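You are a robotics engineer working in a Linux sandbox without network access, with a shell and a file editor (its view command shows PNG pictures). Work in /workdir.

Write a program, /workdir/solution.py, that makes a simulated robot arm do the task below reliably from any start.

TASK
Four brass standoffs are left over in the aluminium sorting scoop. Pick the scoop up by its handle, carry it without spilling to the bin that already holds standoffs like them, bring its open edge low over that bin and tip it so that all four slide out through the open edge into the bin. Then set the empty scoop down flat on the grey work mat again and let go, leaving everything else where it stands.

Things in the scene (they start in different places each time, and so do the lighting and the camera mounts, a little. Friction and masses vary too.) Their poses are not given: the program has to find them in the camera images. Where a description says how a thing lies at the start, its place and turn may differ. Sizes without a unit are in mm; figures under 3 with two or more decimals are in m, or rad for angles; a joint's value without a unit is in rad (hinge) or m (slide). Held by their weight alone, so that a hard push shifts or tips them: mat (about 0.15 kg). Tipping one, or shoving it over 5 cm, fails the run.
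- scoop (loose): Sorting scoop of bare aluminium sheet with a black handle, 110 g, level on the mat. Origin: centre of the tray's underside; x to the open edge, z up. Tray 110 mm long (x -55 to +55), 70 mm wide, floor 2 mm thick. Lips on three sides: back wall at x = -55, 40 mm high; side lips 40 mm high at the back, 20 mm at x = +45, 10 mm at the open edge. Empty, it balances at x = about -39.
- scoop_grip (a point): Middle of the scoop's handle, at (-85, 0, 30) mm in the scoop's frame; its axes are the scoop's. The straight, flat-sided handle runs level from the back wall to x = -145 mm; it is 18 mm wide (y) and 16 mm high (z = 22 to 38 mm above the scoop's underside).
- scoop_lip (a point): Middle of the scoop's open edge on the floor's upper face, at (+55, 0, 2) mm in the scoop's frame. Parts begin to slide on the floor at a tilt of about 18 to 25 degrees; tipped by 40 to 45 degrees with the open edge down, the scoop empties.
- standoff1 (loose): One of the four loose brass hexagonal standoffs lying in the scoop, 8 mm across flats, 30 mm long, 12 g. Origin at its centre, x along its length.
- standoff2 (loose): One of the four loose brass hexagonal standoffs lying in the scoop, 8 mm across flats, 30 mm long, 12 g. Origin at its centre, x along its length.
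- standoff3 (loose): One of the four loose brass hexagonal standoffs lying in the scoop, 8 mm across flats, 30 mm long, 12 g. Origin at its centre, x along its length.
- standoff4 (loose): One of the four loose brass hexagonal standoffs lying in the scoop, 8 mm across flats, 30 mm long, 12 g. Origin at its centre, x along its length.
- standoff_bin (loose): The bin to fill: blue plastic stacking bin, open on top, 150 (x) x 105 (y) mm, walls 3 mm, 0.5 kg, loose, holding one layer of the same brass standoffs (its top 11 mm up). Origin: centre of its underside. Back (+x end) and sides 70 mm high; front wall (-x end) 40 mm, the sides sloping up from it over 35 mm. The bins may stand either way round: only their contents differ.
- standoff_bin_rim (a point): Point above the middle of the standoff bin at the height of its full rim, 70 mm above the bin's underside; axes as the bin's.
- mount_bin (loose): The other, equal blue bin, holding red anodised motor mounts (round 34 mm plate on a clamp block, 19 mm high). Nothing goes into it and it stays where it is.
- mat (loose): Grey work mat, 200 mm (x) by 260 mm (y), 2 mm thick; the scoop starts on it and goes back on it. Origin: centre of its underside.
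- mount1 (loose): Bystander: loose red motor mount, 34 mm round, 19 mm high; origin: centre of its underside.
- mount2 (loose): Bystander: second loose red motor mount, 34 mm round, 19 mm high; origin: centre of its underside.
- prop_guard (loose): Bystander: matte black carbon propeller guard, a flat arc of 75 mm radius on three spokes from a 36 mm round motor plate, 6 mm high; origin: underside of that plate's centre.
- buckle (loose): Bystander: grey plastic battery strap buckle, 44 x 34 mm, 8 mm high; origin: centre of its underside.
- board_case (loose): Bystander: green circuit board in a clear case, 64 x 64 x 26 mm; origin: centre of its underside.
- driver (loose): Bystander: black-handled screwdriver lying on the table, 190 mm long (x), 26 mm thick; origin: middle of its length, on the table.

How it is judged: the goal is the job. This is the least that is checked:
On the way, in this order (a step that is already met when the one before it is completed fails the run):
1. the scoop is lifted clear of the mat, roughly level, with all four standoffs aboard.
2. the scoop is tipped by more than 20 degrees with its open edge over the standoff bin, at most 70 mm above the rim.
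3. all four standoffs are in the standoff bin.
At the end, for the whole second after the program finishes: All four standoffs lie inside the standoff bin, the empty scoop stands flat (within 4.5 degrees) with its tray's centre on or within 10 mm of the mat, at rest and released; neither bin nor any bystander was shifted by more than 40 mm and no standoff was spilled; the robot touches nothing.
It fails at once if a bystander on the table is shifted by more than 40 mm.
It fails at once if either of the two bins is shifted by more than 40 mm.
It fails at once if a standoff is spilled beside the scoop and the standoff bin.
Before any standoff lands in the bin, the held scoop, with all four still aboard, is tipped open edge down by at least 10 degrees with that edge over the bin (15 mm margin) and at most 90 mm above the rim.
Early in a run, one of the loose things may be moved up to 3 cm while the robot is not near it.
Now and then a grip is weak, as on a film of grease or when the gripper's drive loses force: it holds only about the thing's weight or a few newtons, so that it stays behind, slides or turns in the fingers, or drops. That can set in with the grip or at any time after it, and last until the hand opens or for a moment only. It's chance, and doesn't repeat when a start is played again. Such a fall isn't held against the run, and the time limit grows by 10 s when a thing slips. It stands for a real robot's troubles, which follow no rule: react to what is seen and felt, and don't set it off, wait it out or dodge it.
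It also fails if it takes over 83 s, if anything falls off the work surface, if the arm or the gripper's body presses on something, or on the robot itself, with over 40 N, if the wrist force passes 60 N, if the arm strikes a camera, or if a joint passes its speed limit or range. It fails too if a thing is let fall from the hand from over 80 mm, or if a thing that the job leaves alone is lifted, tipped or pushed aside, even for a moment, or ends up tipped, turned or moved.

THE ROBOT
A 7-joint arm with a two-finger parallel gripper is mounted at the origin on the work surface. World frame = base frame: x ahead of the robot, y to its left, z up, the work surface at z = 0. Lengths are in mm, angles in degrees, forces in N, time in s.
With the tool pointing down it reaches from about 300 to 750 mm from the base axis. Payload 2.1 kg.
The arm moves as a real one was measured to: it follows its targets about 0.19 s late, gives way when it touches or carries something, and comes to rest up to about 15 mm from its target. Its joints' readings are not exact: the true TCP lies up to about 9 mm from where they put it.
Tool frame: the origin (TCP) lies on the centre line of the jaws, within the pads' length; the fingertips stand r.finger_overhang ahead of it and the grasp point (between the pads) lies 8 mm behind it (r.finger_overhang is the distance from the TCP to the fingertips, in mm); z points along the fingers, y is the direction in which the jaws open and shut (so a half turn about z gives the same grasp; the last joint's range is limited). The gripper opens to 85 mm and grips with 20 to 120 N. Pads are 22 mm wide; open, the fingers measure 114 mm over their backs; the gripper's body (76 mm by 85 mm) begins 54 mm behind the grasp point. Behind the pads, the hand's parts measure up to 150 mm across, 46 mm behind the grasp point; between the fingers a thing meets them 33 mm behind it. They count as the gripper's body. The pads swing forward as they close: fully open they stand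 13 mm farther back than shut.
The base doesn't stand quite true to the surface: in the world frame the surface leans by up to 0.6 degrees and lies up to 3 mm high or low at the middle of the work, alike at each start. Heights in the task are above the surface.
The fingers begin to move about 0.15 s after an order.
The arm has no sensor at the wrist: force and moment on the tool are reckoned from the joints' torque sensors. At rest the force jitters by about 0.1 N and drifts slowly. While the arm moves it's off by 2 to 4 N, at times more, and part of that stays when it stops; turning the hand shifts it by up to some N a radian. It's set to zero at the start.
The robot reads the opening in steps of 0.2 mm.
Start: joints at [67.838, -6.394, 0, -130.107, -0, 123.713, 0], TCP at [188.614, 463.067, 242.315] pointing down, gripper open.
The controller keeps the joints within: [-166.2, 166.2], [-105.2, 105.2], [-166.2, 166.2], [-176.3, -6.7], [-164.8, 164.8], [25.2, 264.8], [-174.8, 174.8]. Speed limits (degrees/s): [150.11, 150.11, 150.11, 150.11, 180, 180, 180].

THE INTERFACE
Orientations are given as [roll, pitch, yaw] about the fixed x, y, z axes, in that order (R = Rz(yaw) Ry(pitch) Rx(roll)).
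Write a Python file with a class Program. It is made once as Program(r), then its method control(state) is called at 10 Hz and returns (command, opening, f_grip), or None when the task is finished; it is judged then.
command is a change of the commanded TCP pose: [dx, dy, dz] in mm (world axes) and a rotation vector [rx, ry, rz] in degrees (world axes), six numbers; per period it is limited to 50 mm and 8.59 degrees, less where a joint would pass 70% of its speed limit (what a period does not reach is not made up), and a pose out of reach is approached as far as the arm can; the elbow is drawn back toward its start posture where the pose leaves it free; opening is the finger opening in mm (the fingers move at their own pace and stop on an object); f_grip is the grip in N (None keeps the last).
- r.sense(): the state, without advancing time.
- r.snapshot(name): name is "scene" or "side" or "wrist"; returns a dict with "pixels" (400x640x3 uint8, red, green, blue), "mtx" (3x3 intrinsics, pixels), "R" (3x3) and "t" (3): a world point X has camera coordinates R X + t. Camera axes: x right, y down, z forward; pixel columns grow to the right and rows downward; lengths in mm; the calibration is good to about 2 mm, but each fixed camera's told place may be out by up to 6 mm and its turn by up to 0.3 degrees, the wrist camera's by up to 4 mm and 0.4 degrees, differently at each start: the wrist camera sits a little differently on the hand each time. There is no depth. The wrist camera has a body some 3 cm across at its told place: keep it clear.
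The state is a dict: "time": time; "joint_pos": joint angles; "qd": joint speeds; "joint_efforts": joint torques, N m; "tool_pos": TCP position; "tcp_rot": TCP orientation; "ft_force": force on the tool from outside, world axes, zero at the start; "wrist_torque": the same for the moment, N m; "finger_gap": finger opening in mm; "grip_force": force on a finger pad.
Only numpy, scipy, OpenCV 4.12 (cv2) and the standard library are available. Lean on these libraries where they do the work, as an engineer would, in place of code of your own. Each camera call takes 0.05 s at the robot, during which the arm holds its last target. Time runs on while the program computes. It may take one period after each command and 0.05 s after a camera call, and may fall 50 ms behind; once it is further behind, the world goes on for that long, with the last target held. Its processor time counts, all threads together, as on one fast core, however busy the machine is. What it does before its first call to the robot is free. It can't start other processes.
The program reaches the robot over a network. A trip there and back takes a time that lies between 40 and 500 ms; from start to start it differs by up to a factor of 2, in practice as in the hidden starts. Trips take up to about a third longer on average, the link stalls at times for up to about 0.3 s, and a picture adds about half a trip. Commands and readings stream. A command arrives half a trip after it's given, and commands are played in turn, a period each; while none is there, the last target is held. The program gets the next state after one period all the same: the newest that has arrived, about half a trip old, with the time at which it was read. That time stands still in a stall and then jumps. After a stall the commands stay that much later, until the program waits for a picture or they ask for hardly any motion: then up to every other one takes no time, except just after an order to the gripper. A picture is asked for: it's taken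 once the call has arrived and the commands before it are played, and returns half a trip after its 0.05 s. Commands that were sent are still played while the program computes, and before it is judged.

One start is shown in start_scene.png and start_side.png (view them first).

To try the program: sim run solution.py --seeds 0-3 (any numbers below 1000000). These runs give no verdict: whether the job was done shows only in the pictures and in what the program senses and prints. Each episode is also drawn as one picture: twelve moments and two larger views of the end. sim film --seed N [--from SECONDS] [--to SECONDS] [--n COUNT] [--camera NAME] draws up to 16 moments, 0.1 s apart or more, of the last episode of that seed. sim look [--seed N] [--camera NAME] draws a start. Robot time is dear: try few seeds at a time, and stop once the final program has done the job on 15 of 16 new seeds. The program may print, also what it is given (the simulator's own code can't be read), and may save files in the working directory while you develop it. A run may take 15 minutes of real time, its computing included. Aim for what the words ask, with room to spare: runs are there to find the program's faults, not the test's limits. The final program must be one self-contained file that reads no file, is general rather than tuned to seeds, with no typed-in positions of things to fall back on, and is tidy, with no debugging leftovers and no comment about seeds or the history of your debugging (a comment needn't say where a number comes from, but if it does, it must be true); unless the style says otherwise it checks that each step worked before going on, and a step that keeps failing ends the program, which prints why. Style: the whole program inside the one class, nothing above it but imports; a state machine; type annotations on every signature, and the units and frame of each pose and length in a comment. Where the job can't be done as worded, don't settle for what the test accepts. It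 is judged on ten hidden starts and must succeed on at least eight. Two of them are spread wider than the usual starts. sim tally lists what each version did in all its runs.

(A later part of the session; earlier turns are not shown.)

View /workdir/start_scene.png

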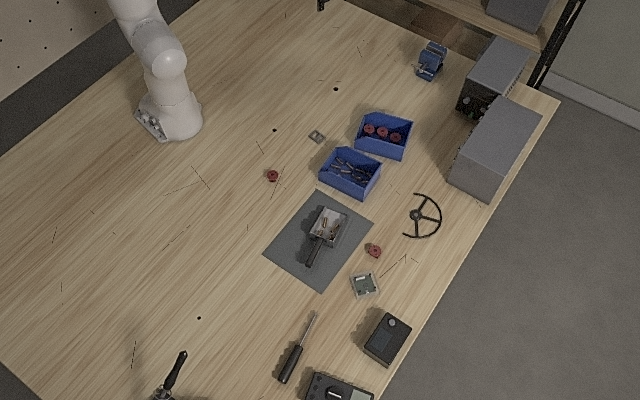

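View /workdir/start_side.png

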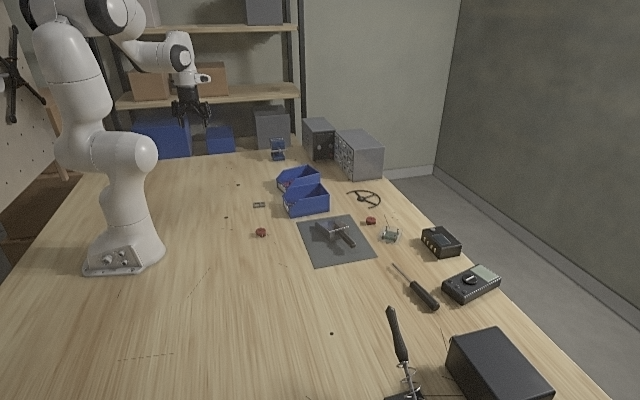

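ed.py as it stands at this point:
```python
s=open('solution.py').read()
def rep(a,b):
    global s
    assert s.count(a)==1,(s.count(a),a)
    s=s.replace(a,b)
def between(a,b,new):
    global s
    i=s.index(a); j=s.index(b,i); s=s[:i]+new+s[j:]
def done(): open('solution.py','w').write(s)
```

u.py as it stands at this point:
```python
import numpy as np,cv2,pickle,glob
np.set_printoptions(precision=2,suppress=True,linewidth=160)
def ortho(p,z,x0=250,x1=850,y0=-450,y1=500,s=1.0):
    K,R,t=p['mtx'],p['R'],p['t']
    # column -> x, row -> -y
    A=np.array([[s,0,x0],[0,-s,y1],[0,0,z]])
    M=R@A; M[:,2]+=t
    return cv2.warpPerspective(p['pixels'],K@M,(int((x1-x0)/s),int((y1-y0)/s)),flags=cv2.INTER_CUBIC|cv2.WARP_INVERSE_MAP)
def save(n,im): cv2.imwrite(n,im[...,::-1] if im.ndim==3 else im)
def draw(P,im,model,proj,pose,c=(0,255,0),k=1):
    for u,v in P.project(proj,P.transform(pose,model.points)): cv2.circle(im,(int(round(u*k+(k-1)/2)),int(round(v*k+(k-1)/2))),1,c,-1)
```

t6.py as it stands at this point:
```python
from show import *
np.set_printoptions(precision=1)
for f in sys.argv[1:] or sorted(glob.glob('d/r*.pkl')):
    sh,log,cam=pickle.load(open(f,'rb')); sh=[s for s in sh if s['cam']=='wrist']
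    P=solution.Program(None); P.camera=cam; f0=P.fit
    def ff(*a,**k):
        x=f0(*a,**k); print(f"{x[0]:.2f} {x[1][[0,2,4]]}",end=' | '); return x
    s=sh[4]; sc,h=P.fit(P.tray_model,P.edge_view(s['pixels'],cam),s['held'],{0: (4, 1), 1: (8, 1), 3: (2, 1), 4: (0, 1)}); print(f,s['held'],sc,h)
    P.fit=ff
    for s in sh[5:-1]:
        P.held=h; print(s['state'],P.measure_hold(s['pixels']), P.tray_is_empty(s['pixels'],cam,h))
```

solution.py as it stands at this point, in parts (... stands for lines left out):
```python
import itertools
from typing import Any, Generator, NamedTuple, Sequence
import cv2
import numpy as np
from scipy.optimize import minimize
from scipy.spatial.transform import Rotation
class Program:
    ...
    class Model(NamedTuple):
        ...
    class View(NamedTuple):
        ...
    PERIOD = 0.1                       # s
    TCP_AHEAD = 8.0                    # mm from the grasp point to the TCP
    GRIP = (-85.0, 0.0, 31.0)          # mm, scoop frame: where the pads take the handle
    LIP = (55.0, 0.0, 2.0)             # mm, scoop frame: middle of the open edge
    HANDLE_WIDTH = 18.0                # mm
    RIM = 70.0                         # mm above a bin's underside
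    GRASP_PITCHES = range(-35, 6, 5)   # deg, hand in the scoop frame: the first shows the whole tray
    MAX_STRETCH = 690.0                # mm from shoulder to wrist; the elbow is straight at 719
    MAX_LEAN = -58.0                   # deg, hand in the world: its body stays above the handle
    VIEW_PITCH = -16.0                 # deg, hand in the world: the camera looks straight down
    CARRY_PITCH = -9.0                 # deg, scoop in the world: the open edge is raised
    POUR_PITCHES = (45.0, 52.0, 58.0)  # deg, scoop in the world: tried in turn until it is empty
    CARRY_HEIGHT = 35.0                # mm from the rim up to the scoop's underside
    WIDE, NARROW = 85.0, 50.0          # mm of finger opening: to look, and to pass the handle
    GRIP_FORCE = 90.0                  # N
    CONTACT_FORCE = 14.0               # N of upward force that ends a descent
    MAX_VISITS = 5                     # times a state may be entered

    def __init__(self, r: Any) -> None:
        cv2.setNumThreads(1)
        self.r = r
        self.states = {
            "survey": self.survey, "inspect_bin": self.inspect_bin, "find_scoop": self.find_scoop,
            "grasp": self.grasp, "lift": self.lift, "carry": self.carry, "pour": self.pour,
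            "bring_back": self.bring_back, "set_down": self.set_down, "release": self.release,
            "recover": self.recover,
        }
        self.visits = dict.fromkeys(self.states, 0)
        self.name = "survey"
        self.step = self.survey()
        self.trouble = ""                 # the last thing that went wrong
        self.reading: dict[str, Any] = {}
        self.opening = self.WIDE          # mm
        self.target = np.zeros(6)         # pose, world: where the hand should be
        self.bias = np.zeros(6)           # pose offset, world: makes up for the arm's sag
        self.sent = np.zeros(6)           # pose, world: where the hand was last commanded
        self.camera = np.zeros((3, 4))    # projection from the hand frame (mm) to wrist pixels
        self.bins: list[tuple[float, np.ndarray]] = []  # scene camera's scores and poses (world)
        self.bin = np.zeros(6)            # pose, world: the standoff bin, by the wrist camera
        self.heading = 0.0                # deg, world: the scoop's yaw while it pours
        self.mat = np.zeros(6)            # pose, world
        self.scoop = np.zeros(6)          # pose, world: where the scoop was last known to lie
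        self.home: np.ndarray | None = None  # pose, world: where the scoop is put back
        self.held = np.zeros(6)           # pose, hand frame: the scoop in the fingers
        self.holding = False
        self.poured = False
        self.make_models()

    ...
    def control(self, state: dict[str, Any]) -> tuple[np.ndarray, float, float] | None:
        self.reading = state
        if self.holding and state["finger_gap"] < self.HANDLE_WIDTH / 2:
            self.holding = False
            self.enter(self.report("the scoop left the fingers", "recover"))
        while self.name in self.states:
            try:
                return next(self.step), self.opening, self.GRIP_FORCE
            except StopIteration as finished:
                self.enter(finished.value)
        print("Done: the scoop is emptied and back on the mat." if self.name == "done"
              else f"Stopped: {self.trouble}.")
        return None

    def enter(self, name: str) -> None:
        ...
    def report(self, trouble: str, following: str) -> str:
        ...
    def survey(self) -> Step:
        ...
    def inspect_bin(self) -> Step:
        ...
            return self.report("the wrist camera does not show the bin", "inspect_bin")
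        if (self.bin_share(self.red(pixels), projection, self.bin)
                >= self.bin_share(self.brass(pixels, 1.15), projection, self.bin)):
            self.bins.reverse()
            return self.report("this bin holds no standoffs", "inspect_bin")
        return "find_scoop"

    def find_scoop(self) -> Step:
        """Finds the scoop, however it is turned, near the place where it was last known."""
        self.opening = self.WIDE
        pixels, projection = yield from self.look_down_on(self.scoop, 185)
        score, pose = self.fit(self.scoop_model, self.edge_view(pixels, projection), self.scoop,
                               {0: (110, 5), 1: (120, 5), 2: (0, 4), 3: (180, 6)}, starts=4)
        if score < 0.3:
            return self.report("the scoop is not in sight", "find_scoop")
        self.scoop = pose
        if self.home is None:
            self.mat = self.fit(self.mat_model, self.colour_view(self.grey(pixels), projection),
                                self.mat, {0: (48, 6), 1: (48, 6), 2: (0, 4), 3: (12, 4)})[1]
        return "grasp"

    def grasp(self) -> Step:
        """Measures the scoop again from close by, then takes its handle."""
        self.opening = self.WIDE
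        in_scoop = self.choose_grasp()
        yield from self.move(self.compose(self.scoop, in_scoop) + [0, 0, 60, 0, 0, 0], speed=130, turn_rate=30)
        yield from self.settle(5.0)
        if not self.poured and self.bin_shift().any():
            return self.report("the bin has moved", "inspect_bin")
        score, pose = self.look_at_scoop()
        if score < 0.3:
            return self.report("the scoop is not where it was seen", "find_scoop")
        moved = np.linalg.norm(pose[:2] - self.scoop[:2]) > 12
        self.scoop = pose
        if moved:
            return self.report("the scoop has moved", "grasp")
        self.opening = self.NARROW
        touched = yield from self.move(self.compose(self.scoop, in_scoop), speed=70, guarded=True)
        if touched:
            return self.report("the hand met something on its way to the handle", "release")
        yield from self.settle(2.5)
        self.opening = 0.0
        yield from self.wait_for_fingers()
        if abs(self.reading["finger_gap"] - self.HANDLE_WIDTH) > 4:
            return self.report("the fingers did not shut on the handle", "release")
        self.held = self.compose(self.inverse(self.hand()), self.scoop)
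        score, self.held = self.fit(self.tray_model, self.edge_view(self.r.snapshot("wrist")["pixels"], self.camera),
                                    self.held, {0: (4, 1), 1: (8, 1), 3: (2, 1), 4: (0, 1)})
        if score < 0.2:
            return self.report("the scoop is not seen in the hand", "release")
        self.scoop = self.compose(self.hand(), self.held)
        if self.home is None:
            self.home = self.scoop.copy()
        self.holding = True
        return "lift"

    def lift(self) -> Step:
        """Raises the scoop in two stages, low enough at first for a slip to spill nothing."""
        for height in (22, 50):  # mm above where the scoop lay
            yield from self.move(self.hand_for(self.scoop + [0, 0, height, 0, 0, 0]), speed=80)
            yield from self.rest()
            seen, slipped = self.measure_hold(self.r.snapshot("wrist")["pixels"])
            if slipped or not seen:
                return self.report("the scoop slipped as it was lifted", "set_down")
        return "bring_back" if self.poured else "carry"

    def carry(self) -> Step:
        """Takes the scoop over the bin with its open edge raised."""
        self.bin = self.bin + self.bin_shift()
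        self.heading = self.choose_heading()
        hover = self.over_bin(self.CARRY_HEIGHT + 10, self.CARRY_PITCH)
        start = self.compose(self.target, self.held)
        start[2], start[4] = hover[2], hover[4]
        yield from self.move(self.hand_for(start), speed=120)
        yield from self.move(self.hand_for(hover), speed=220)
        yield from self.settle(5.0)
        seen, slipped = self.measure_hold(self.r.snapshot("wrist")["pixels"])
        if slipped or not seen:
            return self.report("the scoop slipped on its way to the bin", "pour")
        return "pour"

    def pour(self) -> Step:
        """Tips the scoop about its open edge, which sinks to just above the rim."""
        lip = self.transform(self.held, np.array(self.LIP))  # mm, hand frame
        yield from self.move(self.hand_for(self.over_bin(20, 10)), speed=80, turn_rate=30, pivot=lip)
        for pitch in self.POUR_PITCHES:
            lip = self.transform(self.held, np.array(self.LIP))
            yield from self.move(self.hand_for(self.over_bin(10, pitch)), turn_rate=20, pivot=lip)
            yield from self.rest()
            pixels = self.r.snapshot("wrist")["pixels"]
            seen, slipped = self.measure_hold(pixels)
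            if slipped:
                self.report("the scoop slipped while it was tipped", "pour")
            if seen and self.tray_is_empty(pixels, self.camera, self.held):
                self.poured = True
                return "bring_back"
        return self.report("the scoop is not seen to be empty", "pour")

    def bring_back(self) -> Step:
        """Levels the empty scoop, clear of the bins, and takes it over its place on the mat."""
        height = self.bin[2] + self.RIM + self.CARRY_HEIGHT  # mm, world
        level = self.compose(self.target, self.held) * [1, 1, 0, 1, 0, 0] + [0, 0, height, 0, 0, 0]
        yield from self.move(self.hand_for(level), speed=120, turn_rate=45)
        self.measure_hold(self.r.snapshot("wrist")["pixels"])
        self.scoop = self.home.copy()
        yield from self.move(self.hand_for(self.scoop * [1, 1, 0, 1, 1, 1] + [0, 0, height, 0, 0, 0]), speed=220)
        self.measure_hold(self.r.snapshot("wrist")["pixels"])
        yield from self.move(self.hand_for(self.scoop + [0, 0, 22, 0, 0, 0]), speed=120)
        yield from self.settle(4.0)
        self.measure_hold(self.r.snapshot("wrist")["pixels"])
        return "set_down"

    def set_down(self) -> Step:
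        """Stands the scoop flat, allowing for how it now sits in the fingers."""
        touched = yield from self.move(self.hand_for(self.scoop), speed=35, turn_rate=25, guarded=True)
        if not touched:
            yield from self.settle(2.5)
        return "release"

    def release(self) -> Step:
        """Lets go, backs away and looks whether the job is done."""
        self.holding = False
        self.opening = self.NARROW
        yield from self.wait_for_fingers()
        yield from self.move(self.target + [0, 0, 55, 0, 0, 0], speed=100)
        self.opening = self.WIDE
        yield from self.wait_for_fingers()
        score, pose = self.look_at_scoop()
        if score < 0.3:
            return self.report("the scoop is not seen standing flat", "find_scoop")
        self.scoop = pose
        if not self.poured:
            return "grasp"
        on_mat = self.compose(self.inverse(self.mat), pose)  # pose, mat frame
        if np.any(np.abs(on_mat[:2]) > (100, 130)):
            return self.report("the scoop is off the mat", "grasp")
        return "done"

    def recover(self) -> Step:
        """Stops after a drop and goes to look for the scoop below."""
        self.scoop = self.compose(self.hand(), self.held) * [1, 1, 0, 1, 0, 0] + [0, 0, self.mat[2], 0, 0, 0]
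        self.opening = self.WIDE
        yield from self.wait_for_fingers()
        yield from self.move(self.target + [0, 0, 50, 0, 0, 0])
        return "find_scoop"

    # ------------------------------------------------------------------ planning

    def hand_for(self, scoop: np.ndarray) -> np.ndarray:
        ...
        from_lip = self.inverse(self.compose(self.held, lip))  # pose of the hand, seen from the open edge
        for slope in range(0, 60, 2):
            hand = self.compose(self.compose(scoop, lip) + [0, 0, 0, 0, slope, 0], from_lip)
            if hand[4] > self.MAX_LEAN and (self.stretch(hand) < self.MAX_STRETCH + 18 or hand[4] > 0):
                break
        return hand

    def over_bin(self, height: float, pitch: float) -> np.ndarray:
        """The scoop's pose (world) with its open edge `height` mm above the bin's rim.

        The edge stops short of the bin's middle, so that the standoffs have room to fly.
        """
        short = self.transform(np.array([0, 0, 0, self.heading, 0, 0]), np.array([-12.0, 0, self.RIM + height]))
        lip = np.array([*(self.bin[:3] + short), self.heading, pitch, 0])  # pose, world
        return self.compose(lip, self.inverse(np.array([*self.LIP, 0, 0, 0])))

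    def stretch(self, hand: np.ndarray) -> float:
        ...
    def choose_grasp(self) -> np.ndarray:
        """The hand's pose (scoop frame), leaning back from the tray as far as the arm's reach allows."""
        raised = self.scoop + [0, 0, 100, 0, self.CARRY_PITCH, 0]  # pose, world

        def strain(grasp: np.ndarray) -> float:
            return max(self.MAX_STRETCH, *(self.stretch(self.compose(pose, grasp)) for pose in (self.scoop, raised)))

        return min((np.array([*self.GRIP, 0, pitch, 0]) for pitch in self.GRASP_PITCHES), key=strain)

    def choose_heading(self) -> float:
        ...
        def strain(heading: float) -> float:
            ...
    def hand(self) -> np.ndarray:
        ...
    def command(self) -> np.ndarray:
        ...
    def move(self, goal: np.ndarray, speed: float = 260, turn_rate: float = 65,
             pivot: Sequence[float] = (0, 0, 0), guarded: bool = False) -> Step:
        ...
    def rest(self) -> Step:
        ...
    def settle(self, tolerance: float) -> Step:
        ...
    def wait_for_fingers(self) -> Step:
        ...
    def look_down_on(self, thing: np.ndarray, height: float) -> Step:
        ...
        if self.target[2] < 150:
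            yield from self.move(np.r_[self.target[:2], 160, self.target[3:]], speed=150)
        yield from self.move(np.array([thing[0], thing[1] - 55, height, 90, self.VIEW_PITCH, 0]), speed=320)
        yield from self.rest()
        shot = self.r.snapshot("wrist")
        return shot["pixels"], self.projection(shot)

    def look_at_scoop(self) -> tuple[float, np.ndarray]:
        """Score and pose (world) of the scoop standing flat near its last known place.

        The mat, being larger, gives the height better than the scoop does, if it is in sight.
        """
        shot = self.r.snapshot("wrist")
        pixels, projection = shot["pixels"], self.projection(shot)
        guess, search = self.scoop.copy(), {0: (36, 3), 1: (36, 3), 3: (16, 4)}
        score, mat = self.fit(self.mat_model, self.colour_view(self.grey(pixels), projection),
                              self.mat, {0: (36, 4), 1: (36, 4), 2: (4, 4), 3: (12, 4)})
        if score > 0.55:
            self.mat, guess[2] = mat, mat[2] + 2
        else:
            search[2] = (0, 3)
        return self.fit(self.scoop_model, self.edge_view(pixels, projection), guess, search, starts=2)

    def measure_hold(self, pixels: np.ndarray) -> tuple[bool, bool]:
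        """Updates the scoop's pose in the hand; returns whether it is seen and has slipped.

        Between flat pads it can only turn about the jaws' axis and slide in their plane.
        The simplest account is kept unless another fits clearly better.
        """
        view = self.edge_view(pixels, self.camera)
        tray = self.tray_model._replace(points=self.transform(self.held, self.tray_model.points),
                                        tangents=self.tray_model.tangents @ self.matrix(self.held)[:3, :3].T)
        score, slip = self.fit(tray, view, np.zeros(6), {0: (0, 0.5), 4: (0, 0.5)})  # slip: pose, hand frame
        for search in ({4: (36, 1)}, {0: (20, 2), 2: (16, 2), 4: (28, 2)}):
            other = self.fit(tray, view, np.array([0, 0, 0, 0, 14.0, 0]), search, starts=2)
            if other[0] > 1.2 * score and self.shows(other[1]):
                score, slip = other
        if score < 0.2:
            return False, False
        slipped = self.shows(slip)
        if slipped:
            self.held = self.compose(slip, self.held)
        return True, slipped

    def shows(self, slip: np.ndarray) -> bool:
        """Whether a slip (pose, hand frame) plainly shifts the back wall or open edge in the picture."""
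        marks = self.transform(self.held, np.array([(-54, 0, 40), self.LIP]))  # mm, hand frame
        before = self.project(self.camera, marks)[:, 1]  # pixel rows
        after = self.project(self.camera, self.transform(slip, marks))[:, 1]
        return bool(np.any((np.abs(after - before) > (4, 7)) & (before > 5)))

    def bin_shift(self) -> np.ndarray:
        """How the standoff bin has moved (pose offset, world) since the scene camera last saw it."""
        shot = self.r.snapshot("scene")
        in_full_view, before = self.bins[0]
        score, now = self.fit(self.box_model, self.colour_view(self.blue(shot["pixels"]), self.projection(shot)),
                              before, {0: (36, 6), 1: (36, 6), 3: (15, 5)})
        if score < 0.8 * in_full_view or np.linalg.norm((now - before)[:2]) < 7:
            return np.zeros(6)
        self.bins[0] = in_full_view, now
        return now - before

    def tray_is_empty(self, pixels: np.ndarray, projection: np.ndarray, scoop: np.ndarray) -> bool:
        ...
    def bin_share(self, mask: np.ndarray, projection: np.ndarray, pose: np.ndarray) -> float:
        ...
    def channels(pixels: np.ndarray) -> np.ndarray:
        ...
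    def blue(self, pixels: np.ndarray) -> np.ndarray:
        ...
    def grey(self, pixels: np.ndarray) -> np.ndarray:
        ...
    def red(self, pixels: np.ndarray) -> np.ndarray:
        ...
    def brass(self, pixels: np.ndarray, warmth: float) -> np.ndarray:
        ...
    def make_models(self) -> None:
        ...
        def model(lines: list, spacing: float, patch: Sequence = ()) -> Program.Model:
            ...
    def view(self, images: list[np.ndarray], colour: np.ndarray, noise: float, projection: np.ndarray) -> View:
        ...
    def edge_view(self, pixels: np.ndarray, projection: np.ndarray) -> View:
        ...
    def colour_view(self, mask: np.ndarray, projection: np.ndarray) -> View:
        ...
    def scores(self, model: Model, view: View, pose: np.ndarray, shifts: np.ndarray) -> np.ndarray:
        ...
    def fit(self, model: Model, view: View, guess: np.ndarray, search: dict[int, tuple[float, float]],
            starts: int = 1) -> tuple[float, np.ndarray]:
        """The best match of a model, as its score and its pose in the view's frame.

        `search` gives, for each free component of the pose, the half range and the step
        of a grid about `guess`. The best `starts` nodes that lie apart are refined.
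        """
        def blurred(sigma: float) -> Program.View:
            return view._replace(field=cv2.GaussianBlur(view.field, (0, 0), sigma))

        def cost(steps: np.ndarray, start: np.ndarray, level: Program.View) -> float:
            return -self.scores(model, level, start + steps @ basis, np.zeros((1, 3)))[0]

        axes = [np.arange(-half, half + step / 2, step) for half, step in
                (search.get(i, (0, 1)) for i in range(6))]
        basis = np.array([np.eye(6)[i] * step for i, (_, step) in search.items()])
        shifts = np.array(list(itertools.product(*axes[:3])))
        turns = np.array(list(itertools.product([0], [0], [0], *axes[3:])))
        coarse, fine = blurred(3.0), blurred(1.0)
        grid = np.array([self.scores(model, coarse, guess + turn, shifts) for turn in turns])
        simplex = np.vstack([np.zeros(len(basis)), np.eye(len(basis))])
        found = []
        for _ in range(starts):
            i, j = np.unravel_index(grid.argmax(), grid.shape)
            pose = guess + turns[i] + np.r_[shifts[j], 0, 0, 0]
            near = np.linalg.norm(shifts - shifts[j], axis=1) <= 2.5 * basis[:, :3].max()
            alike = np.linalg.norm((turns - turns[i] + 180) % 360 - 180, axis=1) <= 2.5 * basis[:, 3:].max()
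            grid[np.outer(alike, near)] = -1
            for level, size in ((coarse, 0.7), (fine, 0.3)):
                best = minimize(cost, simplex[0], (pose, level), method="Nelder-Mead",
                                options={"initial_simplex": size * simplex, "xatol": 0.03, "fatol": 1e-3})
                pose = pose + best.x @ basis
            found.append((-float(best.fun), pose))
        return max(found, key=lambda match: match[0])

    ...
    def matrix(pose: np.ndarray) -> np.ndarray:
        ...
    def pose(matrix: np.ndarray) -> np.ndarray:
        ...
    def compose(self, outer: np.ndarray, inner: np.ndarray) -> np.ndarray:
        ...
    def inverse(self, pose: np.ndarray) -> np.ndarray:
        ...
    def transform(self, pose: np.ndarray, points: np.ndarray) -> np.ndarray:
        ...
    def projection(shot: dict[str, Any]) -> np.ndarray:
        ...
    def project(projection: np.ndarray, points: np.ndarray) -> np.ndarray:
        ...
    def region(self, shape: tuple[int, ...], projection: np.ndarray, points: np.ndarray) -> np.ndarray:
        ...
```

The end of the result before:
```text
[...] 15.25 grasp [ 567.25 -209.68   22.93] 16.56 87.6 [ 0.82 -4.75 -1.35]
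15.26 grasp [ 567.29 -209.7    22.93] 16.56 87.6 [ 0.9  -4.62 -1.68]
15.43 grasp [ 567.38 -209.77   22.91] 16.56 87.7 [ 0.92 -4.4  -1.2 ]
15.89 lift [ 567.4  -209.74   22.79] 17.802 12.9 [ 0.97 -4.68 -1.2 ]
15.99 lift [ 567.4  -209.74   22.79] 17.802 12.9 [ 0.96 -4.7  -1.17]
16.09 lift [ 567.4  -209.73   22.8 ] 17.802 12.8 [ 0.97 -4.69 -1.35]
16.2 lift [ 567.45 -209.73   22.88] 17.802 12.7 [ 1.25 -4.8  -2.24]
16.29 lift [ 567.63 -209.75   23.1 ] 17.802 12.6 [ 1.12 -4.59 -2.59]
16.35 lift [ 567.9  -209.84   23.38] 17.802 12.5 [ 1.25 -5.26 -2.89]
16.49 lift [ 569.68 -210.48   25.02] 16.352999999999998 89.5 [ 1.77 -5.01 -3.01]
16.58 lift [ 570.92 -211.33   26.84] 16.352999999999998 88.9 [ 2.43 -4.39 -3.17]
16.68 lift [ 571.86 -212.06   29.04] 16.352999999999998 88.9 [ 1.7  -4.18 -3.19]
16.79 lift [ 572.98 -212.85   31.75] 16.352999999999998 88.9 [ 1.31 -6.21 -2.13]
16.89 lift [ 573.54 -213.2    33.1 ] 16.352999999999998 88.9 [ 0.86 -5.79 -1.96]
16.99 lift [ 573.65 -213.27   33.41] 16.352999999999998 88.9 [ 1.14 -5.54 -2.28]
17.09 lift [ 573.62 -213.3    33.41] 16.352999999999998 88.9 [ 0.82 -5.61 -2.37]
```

```bash
cd /workdir; python3 - <<'E'
from ed import *
rep('''            self.enter(self.report("the scoop left the fingers", "recover"))
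''','''            self.enter(self.report("the scoop left the fingers", "recover"))
        elif self.name == "lift" and state["grip_force"] < self.GRIP_FORCE / 3:
            self.enter(self.report("the grip has gone weak", "set_down"))
''')
between("    def lift(self)","    def recover",'''    def lift(self) -> Step:
        """Raises the scoop in two stages, low enough at first for a slip to spill nothing."""
        low = self.scoop + [0, 0, 22, 0, 0, 0]  # pose, world
        high = self.at_carry_height(self.scoop, self.CARRY_PITCH)
        for stage, speed in ((low, 80), (high, 130)):
            yield from self.move(self.hand_for(stage), speed=speed)
            yield from self.rest()
            seen, slipped = self.measure_hold(self.r.snapshot("wrist")["pixels"])
            if slipped or not seen:
                return self.report("the scoop slipped as it was lifted", "set_down")
        return "bring_back" if self.poured else "carry"

    def carry(self) -> Step:
        """Takes the scoop over the bin with its open edge raised."""
        self.bin = self.bin + self.bin_shift()
        self.heading = self.choose_heading()
        yield from self.move(self.hand_for(self.at_carry_height(self.over_bin(0, 0), self.CARRY_PITCH)), speed=220)
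        yield from self.settle(6.0)
        pixels = self.r.snapshot("wrist")["pixels"]
        seen, slipped = self.measure_hold(pixels)
        if seen and self.tray_is_empty(pixels, self.camera, self.held):
            self.spilled = True
            return self.report("the standoffs are no longer aboard", "pour")
        if slipped or not seen:
            return self.report("the scoop slipped on its way to the bin", "pour")
        return "pour"

    def pour(self) -> Step:
        """Tips the scoop about its open edge, which sinks to just above the rim."""
        lip = self.transform(self.held, np.array(self.LIP))  # mm, hand frame
        yield from self.move(self.hand_for(self.over_bin(20, 10)), speed=80, turn_rate=30, pivot=lip)
        self.poured = True
        for pitch in self.POUR_PITCHES:
            lip = self.transform(self.held, np.array(self.LIP))
            yield from self.move(self.hand_for(self.over_bin(10, pitch)), turn_rate=20, pivot=lip)
            yield from self.rest()
            pixels = self.r.snapshot("wrist")["pixels"]
            seen, slipped = self.measure_hold(pixels)
            if slipped:
                self.report("the scoop slipped while it was tipped", "pour")
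            if seen and self.tray_is_empty(pixels, self.camera, self.held):
                return "bring_back"
        return self.report("the scoop is not seen to be empty; it will be checked on the mat", "bring_back")

    def bring_back(self) -> Step:
        """Levels the scoop, clear of the bins, and takes it over its place on the mat."""
        for place, speed in ((self.compose(self.target, self.held), 120), (self.home, 220)):
            yield from self.move(self.hand_for(self.at_carry_height(place, 0)), speed=speed, turn_rate=45)
            seen, slipped = self.measure_hold(self.r.snapshot("wrist")["pixels"])
            if slipped or not seen:
                self.report("the scoop slipped on its way back", "bring_back")
        self.scoop = self.home.copy()
        return "set_down"

    def set_down(self) -> Step:
        """Stands the scoop flat, allowing for how it now sits in the fingers."""
        low = self.hand_for(self.scoop + [0, 0, 22, 0, 0, 0])  # pose, world
        if self.target[2] > low[2] + 10:
            yield from self.move(low, speed=120, turn_rate=30, guarded=True)
            yield from self.settle(5.0)
            self.measure_hold(self.r.snapshot("wrist")["pixels"])
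        touched = yield from self.move(self.hand_for(self.scoop), speed=35, turn_rate=25, guarded=True)
        if not touched:
            yield from self.settle(2.5)
        return "release"

    def release(self) -> Step:
        """Lets go, backs away and looks whether the job is done."""
        self.holding = False
        self.opening = self.NARROW
        yield from self.wait_for_fingers()
        yield from self.move(self.target + [0, 0, 60, 0, 0, 0], speed=100)
        self.opening = self.WIDE
        yield from self.wait_for_fingers()
        shot = self.r.snapshot("wrist")
        if not self.locate_scoop(shot):
            return self.report("the scoop is not seen standing flat", "find_scoop")
        if not self.poured:
            return "grasp"
        if not self.tray_is_empty(shot["pixels"], self.projection(shot), self.scoop):
            self.poured = False
            return self.report("a standoff is still in the scoop", "grasp")
        on_mat = self.compose(self.inverse(self.mat), self.scoop)  # pose, mat frame
        if np.any(np.abs(on_mat[:2]) > (100, 130)):
            return self.report("the scoop is off the mat", "grasp")
        return self.report("standoffs were lost on the way to the bin", "failed") if self.spilled else "done"

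''')
rep('''        score, pose = self.look_at_scoop()
        if score < 0.3:
            return self.report("the scoop is not where it was seen", "find_scoop")
        moved = np.linalg.norm(pose[:2] - self.scoop[:2]) > 12
        self.scoop = pose
        if moved:
''','''        expected = self.scoop[:2]  # mm, world
        if not self.locate_scoop(self.r.snapshot("wrist")):
            return self.report("the scoop is not where it was seen", "find_scoop")
        if np.linalg.norm(self.scoop[:2] - expected) > 12:
''')
between("    def look_at_scoop","    def measure_hold",'''    def locate_scoop(self, shot: dict[str, Any]) -> bool:
        """Updates the pose of the scoop if it is seen standing flat near its last known place.

        The mat, being larger, gives the height better than the scoop does, if it is in sight.
        """
        pixels, projection = shot["pixels"], self.projection(shot)
        guess, search = self.scoop * [1, 1, 1, 1, 0, 0], {0: (36, 3), 1: (36, 3), 3: (16, 4)}
        score, mat = self.fit(self.mat_model, self.colour_view(self.grey(pixels), projection),
                              self.mat, {0: (36, 4), 1: (36, 4), 2: (4, 4), 3: (12, 4)})
        if score > 0.55:
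            self.mat, guess[2] = mat, mat[2] + 2
        else:
            search[2] = (0, 3)
        score, pose = self.fit(self.scoop_model, self.edge_view(pixels, projection), guess, search, starts=2)
        if score > 0.42:
            self.scoop = pose
        return score > 0.42

''')
rep('''        if score < 0.3:
            return self.report("the scoop is not in sight"''','''        if score < 0.55:
            return self.report("the scoop is not in sight"''')
rep("self.edge_view(pixels, projection), self.scoop,\n","self.edge_view(pixels, projection), self.scoop * [1, 1, 1, 1, 0, 0],\n")
rep("    def over_bin(",'''    def at_carry_height(self, scoop: np.ndarray, pitch: float) -> np.ndarray:
        """The scoop's pose (world) straight above or below the given one, clear of the bins."""
        return np.array([*scoop[:2], self.bin[2] + self.RIM + self.CARRY_HEIGHT, scoop[3], pitch, 0])

    def over_bin(''')
rep("raised = self.scoop + [0, 0, 100, 0, self.CARRY_PITCH, 0]  # pose, world","raised = self.at_carry_height(self.scoop, self.CARRY_PITCH)")
rep("        self.poured = False\n        self.make","        self.poured = False\n        self.spilled = False\n        self.make")
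rep("[:2]) < 7:","[:2]) < 11:")
done()
E
cat > inj.txt <<'E'

_B2=Program
class Program(_B2):
    phase=0; n=0
    def control(s,st):
        o=super().control(st)
        if o is None: return o
        c,op,f=o
        if s.phase==0 and s.name==STATE:
            s.n+=1
            if s.n>DELAY: s.phase=1; s.k=0; print('INJECT',st['time'])
        if s.phase==1:
            s.k+=1
            if op>0 or s.k>DUR: s.phase=2
            else:
                if s.k<25 and s.k%3==0: print('   inj',round(st['time'],1),st['finger_gap'],round(st['grip_force'],2))
                return c,(OPEN if OPEN else op),FORCE
        return o
E
cat > gi.sh <<'E'
# name seed state delay dur open force
(cat solution.py wrap.txt; echo "STATE,DELAY,DUR,OPEN,FORCE='$3',$4,$5,$6,$7"; cat inj.txt) > inj_$1.py; sim run inj_$1.py --seeds $2 > inj_$1.txt
E
cat > v.sh <<'E'
cat "$@" | grep -v "^        \(mat\|box\)" | sed 's/ bias.*gap/ gap/; s/ q .*//'
E
mv d/r* old/; sh gi.sh a 5 carry 12 999 0 1.5 & sh gi.sh b 6 carry 12 999 17.95 20; wait; sh v.sh inj_a.txt inj_b.txt
```

```text
seed 5: ran (56.28 s, 0.29 s of it while the program computed)
  peaks (forces smoothed over 0.04 s; joint_speed as a share of its limit): {'wrist_N': 2.21, 'joint_speed': 0.25}
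  printed:
    d/r1799217644307595951.pkl
    0.0 -> inspect_bin gap 85.491 0.0
        bin 1.01 [537.5 185.9   6.7  19.3   0.    0. ]
    5.1 -> find_scoop gap 85.077 0.0
        scoop 0.80 [ 575.5 -133.2   -2.2   85.8    0.     0. ]
    8.1 -> grasp gap 85.077 0.0
        scoop 0.71 [ 574.  -130.4   -3.2   85.7    0.     0. ]
        tray 0.66 [ 51.8   0.4 -74.7   0.   35.7  -0.1]
    15.3 -> lift gap 16.56 87.82806515693665
    15.8 s, lift: the grip has gone weak
    15.8 -> set_down gap 18.009 2.506602890789509
    17.0 -> release gap 18.009 2.5838588923215866
        scoop 0.69 [ 572.1 -130.3   -2.6   85.9    0.     0. ]
    19.2 -> grasp gap 84.45599999999999 0.0
        scoop 0.69 [ 572.1 -129.9   -3.2   86.     0.     0. ]
        tray 0.66 [ 52.9   0.1 -75.1 359.5  35.9  -0. ]
    28.4 -> lift gap 16.56 87.98776030540466
        hold 0.64 [-0.   0.   0.1] | 0.64 [0.  0.  0.2] | 0.64 [-0.1 -0.4  0. ]
        hold 0.69 [-0.1  0.   0.1] | 0.69 [0.  0.  0.1] | 0.69 [-0.1 -0.1  0.1]
    32.1 -> carry gap 16.56 87.74351835250854
    INJECT 33.85
       inj 34.1 16.56 87.74
       inj 34.4 16.56 87.74
       inj 34.7 16.56 87.74
       inj 35.0 16.56 87.74
       inj 35.2 16.56 87.74
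       inj 35.5 16.56 87.74
       inj 35.9 16.56 87.74
       inj 36.1 16.56 87.74
        hold 0.74 [-0.4  0.  -0.2] | 0.74 [ 0.   0.  -0.1] | 0.74 [-0.5 -0.3 -0.4]
    37.7 -> pour gap 16.56 87.74428009986877
        hold 0.69 [-0.5  0.   0.3] | 0.68 [0.  0.  0.5] | 0.70 [-0.3  0.6  0.5]
    42.3 -> bring_back gap 16.56 87.49395847320557
        hold 0.65 [-0.9  0.  -0.1] | 0.62 [0.  0.  0.4] | 0.65 [-0.6  1.1  0.2]
        hold 0.71 [-0.1  0.   0.5] | 0.71 [0.  0.  0.6] | 0.71 [-0.   0.1  0.6]
    46.5 -> set_down gap 16.56 87.54361510276794
        hold 0.65 [-0.   0.   0.5] | 0.65 [0.  0.  0.5] | 0.65 [-0.   0.1  0.5]
    52.2 -> release gap 16.56 87.53257870674133
        scoop 0.69 [ 570.3 -129.1   -4.8   86.2    0.     0. ]
    54.4 -> done gap 84.04199999999999 0.0
    Done: the scoop is emptied and back on the mat.
seed 5 drawn, picture: /workdir/pics/film_19_5.png
1 run
seed 6: stopped at 72.22 s: the force at the wrist passed 60 N (72.22 s, 0.38 s of it while the program computed)
  peaks (forces smoothed over 0.04 s; joint_speed as a share of its limit): {'wrist_N': 94.85, 'joint_speed': 0.6}
  printed:
    d/r1799217645011331979.pkl
    0.0 -> inspect_bin gap 85.491 0.0
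        bin 0.95 [522.4 231.9  10.8   7.5   0.    0. ]
    5.0 -> find_scoop gap 85.077 0.0
        scoop 0.83 [ 537.  -160.9    1.3   98.1    0.     0. ]
    8.5 -> grasp gap 85.077 0.0
        scoop 0.75 [ 536.8 -160.1   -0.3   98.1    0.     0. ]
        tray 0.71 [ 51.6  -0.4 -74.5 359.9  36.2  -0.1]
    15.6 -> lift gap 16.352999999999998 87.74803161621094
        hold 0.69 [-0.   0.   0.2] | 0.69 [0.  0.  0.2] | 0.69 [-0.1 -0.4 -0. ]
        hold 0.75 [0.  0.  0.2] | 0.75 [0.  0.  0.2] | 0.75 [-0.4 -1.6 -0.2]
    19.3 -> carry gap 16.352999999999998 87.67110228538513
    INJECT 21.0833
       inj 21.3 16.352999999999998 87.67
       inj 21.6 18.009 2.23
       inj 21.9 18.009 3.07
       inj 22.2 18.009 4.55
       inj 22.5 18.009 4.53
       inj 22.8 18.009 4.36
       inj 23.1 18.009 4.2
       inj 23.4 18.009 3.28
        hold -0.02 [-8.7  0.  -2.9] | 0.33 [ 0.   0.  47.8] | 0.59 [-5.5  6.3 44.5]
    23.7 s, carry: the scoop slipped on its way to the bin
    23.7 -> pour gap 18.009 3.0404145643115044
        hold -0.09 [-1.3  0.  -0.2] | 0.30 [ 0.   0.  20.4] | 0.61 [-13.4 -39.9  22.2]
    27.9 s, pour: the scoop slipped while it was tipped
        hold 0.21 [9.2 0.  3.1] | 0.27 [  0.    0.  -10.4] | 0.65 [ -22.1 -113.1   -6.1]
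    30.0 s, pour: the scoop slipped while it was tipped
    30.0 -> bring_back gap 18.009 0.0
        hold 0.10 [ -8.8   0.  -10.4] | 0.18 [  0.    0.  -16.3] | 0.39 [ 14.5 -84.4 -12.3]
    31.5 s, bring_back: the scoop slipped on its way back
        hold 0.24 [19.   0.  -2.8] | 0.25 [0.  0.  6.2] | 0.53 [-154.7 -726.2    5.5]
    34.6 s, bring_back: the scoop slipped on its way back
    34.6 -> set_down gap 18.009 0.0
    66.2 -> release gap 18.009 0.0
        scoop 0.27 [ 479.1 -136.5   -1.6   87.9    0.     0. ]
    68.4 s, release: the scoop is not seen standing flat
    68.4 -> find_scoop gap 83.42099999999999 0.0
seed 6 drawn, picture: /workdir/pics/film_20_6.png
1 run
```

```bash
cd /workdir; sim film --seed 6 --from 21.6 --to 24 --n 12 --camera wrist;  sim film --seed 6 --from 21.6 --to 32 --n 16 --camera scene
```

```text
picture: /workdir/pics/part_2_6.png
picture: /workdir/pics/part_3_6.png
```

View /workdir/pics/part_2_6.png

View /workdir/pics/part_3_6.png

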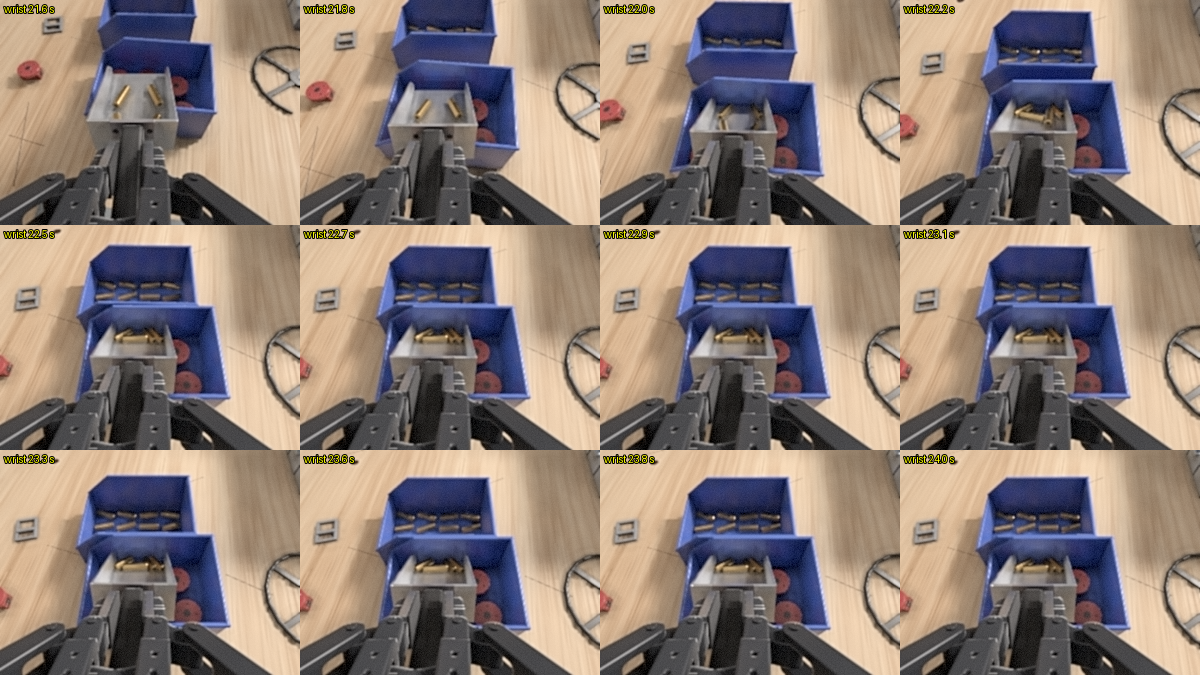

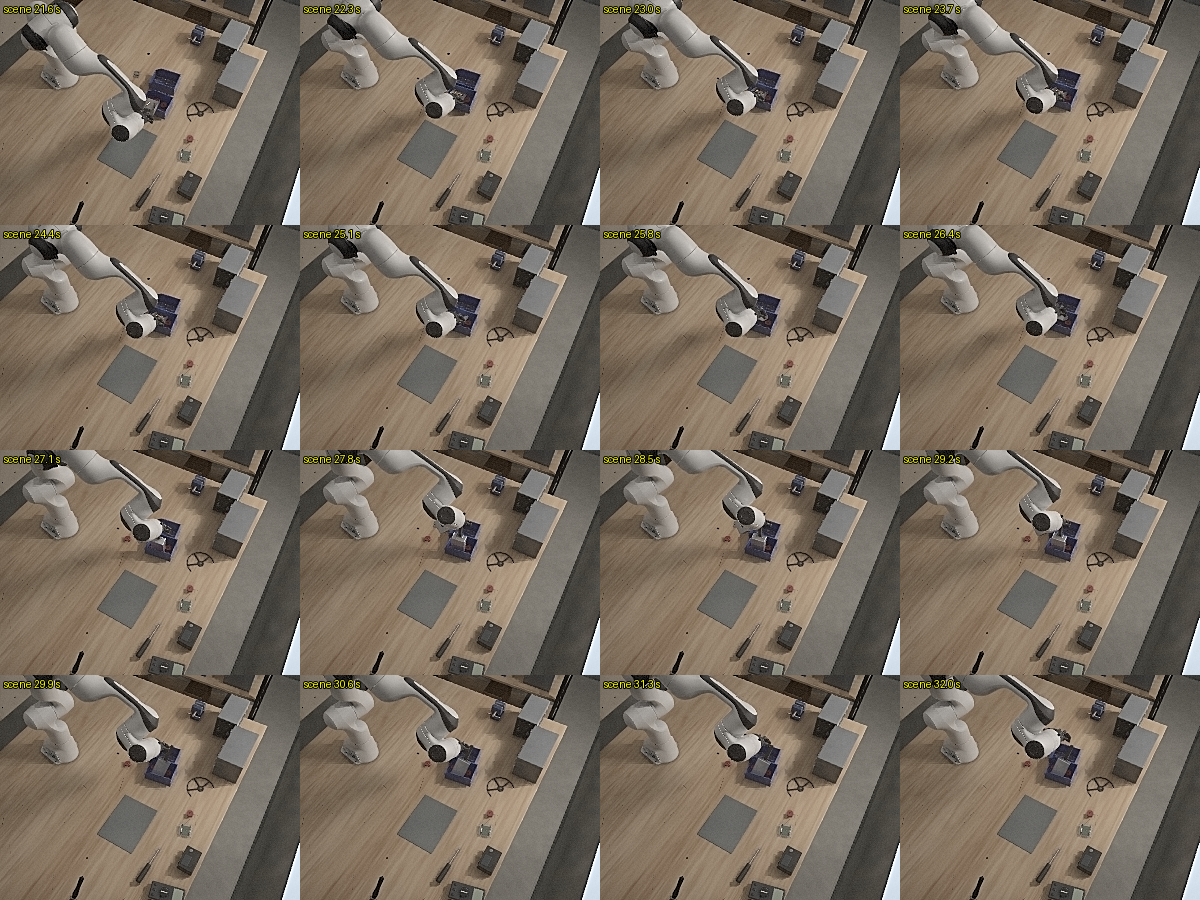

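```bash
cd /workdir; python3 - <<'E'
from ed import *
rep("    MAX_LEAN = -58.0                   # deg, hand in the world: its body stays above the handle","    MAX_LEAN = -48.0                   # deg, hand in the world: the wrist stays well above the table")
between("    def find_scoop","    def grasp",'''    def find_scoop(self) -> Step:
        """Finds the scoop, however it is turned, near the place where it was last known."""
        self.opening = self.WIDE
        for offset in (0, -110, 110):  # mm along the world's y
            guess = self.scoop * [1, 1, 0, 1, 0, 0] + [0, offset, self.mat[2] + 2, 0, 0, 0]
            pixels, projection = yield from self.look_down_on(guess, 185 if self.home is None else 225)
            if self.home is None:
                _, self.mat = self.fit(self.mat_model, self.colour_view(self.grey(pixels), projection),
                                       self.mat, {0: (48, 6), 1: (48, 6), 2: (0, 4), 3: (12, 4)})
            view = self.edge_view(pixels, projection)
            score, pose = self.fit(self.scoop_model, view, guess,
                                   {0: (110, 5), 1: (120, 5), 2: (0, 4), 3: (180, 6)}, starts=4)
            if score < 0.65 and self.home is not None:  # after a fall it may lean on a bin
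                leaning = self.fit(self.scoop_model, view, guess + [0, 0, 55, 0, 36, 0],
                                   {0: (45, 5), 1: (90, 5), 2: (45, 15), 3: (18, 6), 4: (32, 8), 5: (0, 5)}, starts=5)
                score, pose = leaning if leaning[0] > 1.1 * score else (score, pose)
            if score > 0.55:
                self.scoop = pose
                return "grasp"
        return self.report("the scoop is not in sight", "failed")

''')
between("    def lift(self)","    def release",'''    def lift(self) -> Step:
        """Tries the grip with the scoop so low that a slip spills nothing."""
        yield from self.move(self.hand_for(self.scoop + [0, 0, self.LOW, 0, 0, 0]), speed=80)
        yield from self.rest()
        if not self.poured:
            self.bin = self.bin + self.bin_shift()
        seen, slipped = self.measure_hold(self.r.snapshot("wrist")["pixels"])
        if slipped or not seen:
            return self.report("the scoop slipped as it was lifted", "set_down")
        return "bring_back" if self.poured else "carry"

    def carry(self) -> Step:
        """Takes the scoop over the bin with its open edge raised."""
        self.heading = self.choose_heading()
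        yield from self.move(self.hand_for(self.at_carry_height(self.scoop, self.CARRY_PITCH)), speed=140)
        if self.grip_is_weak():
            return self.report("the grip has gone weak", "set_down")
        yield from self.move(self.hand_for(self.at_carry_height(self.over_bin(0, 0), self.CARRY_PITCH)), speed=260)
        yield from self.settle(8.0)
        pixels = self.r.snapshot("wrist")["pixels"]
        seen, slipped = self.measure_hold(pixels)
        if not seen:
            return self.report("the scoop is no longer seen in the hand", "bring_back")
        if self.tray_is_empty(pixels, self.camera, self.held):
            self.spilled = self.poured = True
            return self.report("the standoffs are no longer aboard", "bring_back")
        if slipped:
            self.report("the scoop slipped on its way to the bin", "pour")
            yield from self.move(self.hand_for(self.at_carry_height(self.carried(), 0)), speed=120, turn_rate=40)
        return "pour"

    def pour(self) -> Step:
        """Tips the scoop about its open edge, which sinks to just above the rim."""
        lip = self.transform(self.held, np.array(self.LIP))  # mm, hand frame
        yield from self.move(self.hand_for(self.over_bin(20, 10)), speed=80, turn_rate=30, pivot=lip)
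        self.poured = True
        for pitch in self.POUR_PITCHES:
            lip = self.transform(self.held, np.array(self.LIP))
            yield from self.move(self.hand_for(self.over_bin(10, pitch)), turn_rate=20, pivot=lip)
            yield from self.rest()
            pixels = self.r.snapshot("wrist")["pixels"]
            seen, slipped = self.measure_hold(pixels)
            if slipped:
                self.report("the scoop slipped while it was tipped", "pour")
            if not seen:
                break
            if self.tray_is_empty(pixels, self.camera, self.held):
                return "bring_back"
        self.report("the scoop is not seen to be empty; it will be checked on the mat", "bring_back")
        yield from self.move(self.hand_for(self.at_carry_height(self.carried(), 0)), speed=120, turn_rate=40)
        return "bring_back"

    def bring_back(self) -> Step:
        """Takes the scoop over its place on the mat, still tipped, so that it has little to swing."""
        slope = self.carried()[4]  # deg
        yield from self.move(self.hand_for(self.at_carry_height(self.carried(), slope)), speed=120)
        self.scoop = self.home.copy()
        yield from self.move(self.hand_for(self.at_carry_height(self.scoop, min(slope, self.POUR_PITCHES[0]))))
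        yield from self.move(self.hand_for(self.at_carry_height(self.scoop, 0)), speed=120, turn_rate=45)
        return "set_down"

    def set_down(self) -> Step:
        """Lowers the scoop to where it is to stand, allowing for how it now sits in the fingers.

        One that has swung in the fingers lands on its open edge and turns flat about it.
        """
        if self.carried()[2] > self.scoop[2] + self.LOW + 15:
            self.check_hold()
            yield from self.move(self.hand_for(self.scoop + [0, 0, self.LOW, 0, 0, 0]),
                                 speed=120, turn_rate=30, guarded=True)
            yield from self.settle(5.0)
            self.check_hold()
        landed = self.hand_for(self.scoop)  # pose, world
        flat = np.r_[self.compose(self.scoop, self.inverse(self.held))[:3], landed[3:]]  # pose, world
        touched = yield from self.move(landed, speed=35, turn_rate=25, guarded=True)
        if not touched and landed[2] > flat[2] + 1:
            touched = yield from self.move(flat, speed=60, guarded=True)
        if not touched:
            yield from self.settle(2.5)
        return "release"

''')
rep('''        self.scoop = self.compose(self.hand(), self.held) * [1, 1, 0, 1, 0, 0] + [0, 0, self.mat[2], 0, 0, 0]
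''','''        self.scoop = self.compose(self.hand(), self.held)
''')
rep('''        elif self.name == "lift" and state["grip_force"] < self.GRIP_FORCE / 3:''','''        elif self.name == "lift" and self.grip_is_weak():''')
rep('''        """The scoop's pose (world) straight above or below the given one, clear of the bins."""
        return np.array([*scoop[:2], self.bin[2] + self.RIM + self.CARRY_HEIGHT, scoop[3], pitch, 0])
''','''        """The scoop's pose (world) straight above or below the given one, clear of the bins."""
        dip = self.LIP[0] * max(0.0, np.sin(np.radians(pitch)))  # mm: the open edge below the origin
        return np.array([*scoop[:2], self.bin[2] + self.RIM + self.CARRY_HEIGHT + dip, scoop[3], pitch, 0])

    def carried(self) -> np.ndarray:
        """The pose (world) of the held scoop with the hand at its target."""
        return self.compose(self.target, self.held)
''')
rep("    WIDE, NARROW","    LOW = 22.0                         # mm above its resting place: the scoop's grip is checked there\n    WIDE, NARROW")
rep('''        guess, search = self.scoop * [1, 1, 1, 1, 0, 0], {0: (36, 3), 1: (36, 3), 3: (16, 4)}
''','''        guess, search = self.scoop * [1, 1, 1, 1, 0, 0], {0: (36, 3), 1: (36, 3), 3: (16, 4)}
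''')
rep('''        if score > 0.55:
            self.mat, guess[2] = mat, mat[2] + 2
''','''        if self.scoop[4] > 5:
            guess, search = self.scoop, {0: (15, 3), 1: (15, 3), 2: (12, 4), 3: (4, 4), 4: (4, 4), 5: (0, 4)}
        elif score > 0.55:
            self.mat, guess[2] = mat, mat[2] + 2
''')
rep("if it is seen standing flat near its last known place.","if it is seen near its last known pose.")
rep('''        for search in ({4: (36, 1)}, {0: (20, 2), 2: (16, 2), 4: (28, 2)}):
            other = self.fit(tray, view, np.array([0, 0, 0, 0, 14.0, 0]), search, starts=2)
            if other[0] > 1.2 * score and self.shows(other[1]):
                score, slip = other
        if score < 0.2:
            return False, False
''','''        for search in ({4: (50, 1)}, {0: (24, 2), 2: (20, 2), 4: (50, 2)}):
            rival, pose = self.fit(tray, view, np.array([0, 0, 0, 0, 10.0, 0]), search, starts=3)
            x, _, z = self.inverse(self.compose(pose, self.held))[:3]  # mm, scoop frame: the pads
            if rival > max(0.33, 1.2 * score) and self.shows(pose) and -150 < x < -62 and 8 < z < 54:
                score, slip = rival, pose
        if score < 0.25:
            return False, False
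''')
rep("    def shows(",'''    def check_hold(self) -> None:
        seen, slipped = self.measure_hold(self.r.snapshot("wrist")["pixels"])
        if slipped or not seen:
            self.report("the scoop has slipped in the fingers", self.name)

    def grip_is_weak(self) -> bool:
        return self.reading["grip_force"] < self.GRIP_FORCE / 3

    def shows(''')
rep('''            for level, size in ((coarse, 0.7), (fine, 0.3)):
                best = minimize(cost, simplex[0], (pose, level), method="Nelder-Mead",
                                options={"initial_simplex": size * simplex, "xatol": 0.03, "fatol": 1e-3})
                pose = pose + best.x @ basis
            found.append((-float(best.fun), pose))
''','''            steps = simplex[0]
            for level, size in ((coarse, 0.7), (fine, 0.3)):
                best = minimize(cost, steps, (pose, level), method="Nelder-Mead", bounds=[(-4, 4)] * len(basis),
                                options={"initial_simplex": steps + size * simplex, "xatol": 0.03, "fatol": 1e-3})
                steps = best.x
            found.append((-float(best.fun), pose + steps @ basis))
''')
rep("that lie apart are refined.","that lie apart are refined by up to 4 steps.")
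done()
w=open('inj.txt').read()
w=w.replace("            if op>0 or s.k>DUR: s.phase=2","            s.z=getattr(s,'z',0)+1 if st['grip_force']<0.05 else 0\n            if op>0 or s.k>DUR or s.z>4: s.phase=2")
open('inj.txt','w').write(w)
E
python3 - <<'E'
from u import *; import solution
P=solution.Program(None)
d=pickle.load(open(sorted(glob.glob('d/p*.pkl'))[1],'rb'))
px=[cv2.resize(d['scene']['pixels'][300:400,100:260],None,fx=4,fy=4),cv2.resize(d['side']['pixels'][280:380,340:500],None,fx=4,fy=4)]
save('m.png',np.hstack(px))
E
python3 t6.py old/r1799216696645352847.pkl d/r1799217645011331979.pkl
```

View /workdir/m.png

```text
old/r1799216696645352847.pkl [ 73.4  -0.  -53.2 360.   15.   -0.1] 0.4600451588630676 [ 75.7   3.6 -53.2 359.7  14.9  -0.1]
0.45 [-0.4  0.   0.7] | 0.44 [0.  0.  0.6] | 0.45 [-0.2  1.1  1.3] | lift (True, False) False
0.37 [-0.4  0.   0.8] | 0.33 [ 0.   0.  17.8] | 0.39 [ -5.3 -17.1   3.8] | lift (True, False) False
0.52 [-0.2  0.  -0.2] | 0.52 [0. 0. 0.] | 0.53 [-0.1  1.1  1.2] | carry (True, False) False
0.47 [0.3 0.  0.4] | 0.46 [0.  0.  0.9] | 0.47 [ 2.2 10.3 14. ] | pour (True, False) True
0.45 [-0.1  0.  -0. ] | 0.45 [0. 0. 0.] | 0.45 [-0.2 -0.6 -0.4] | bring_back (True, False) True
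0.43 [0.1 0.  0.1] | 0.43 [0. 0. 0.] | 0.44 [ -8.  -25.9  -0.7] | bring_back (True, False) True
0.39 [-0.1  0.   0.4] | 0.37 [ 0.   0.  13.4] | 0.46 [ -8.1 -26.3  -0.8] | bring_back (True, False) True
d/r1799217645011331979.pkl [ 50.1  -1.2 -74.5 359.8  35.   -0.1] 0.7056080102920532 [ 51.6  -0.4 -74.5 359.9  36.2  -0.1]
0.69 [-0.   0.   0.2] | 0.69 [0.  0.  0.2] | 0.69 [-0.1 -0.4 -0. ] | lift (True, False) False
0.75 [0.  0.  0.2] | 0.75 [0.  0.  0.2] | 0.75 [-0.4 -1.7 -0.2] | lift (True, False) False
-0.02 [-0.1  0.   0.6] | 0.33 [ 0.   0.  47.8] | 0.59 [-5.7  6.1 44.4] | carry (True, True) False
0.13 [2.  0.  1.4] | 0.45 [ 0.  0. 64.] | 0.61 [-13.5 -25.8  66.6] | pour (True, True) True
0.09 [-2.   0.  -1.3] | 0.16 [ 0.   0.  28.2] | 0.38 [ -3.6 -28.   61.3] | pour (True, True) True
-0.02 [-0.1  0.  -0.6] | 0.06 [ 0.  0. 26.] | 0.31 [-16.1  27.   55.4] | bring_back (False, False) False
```

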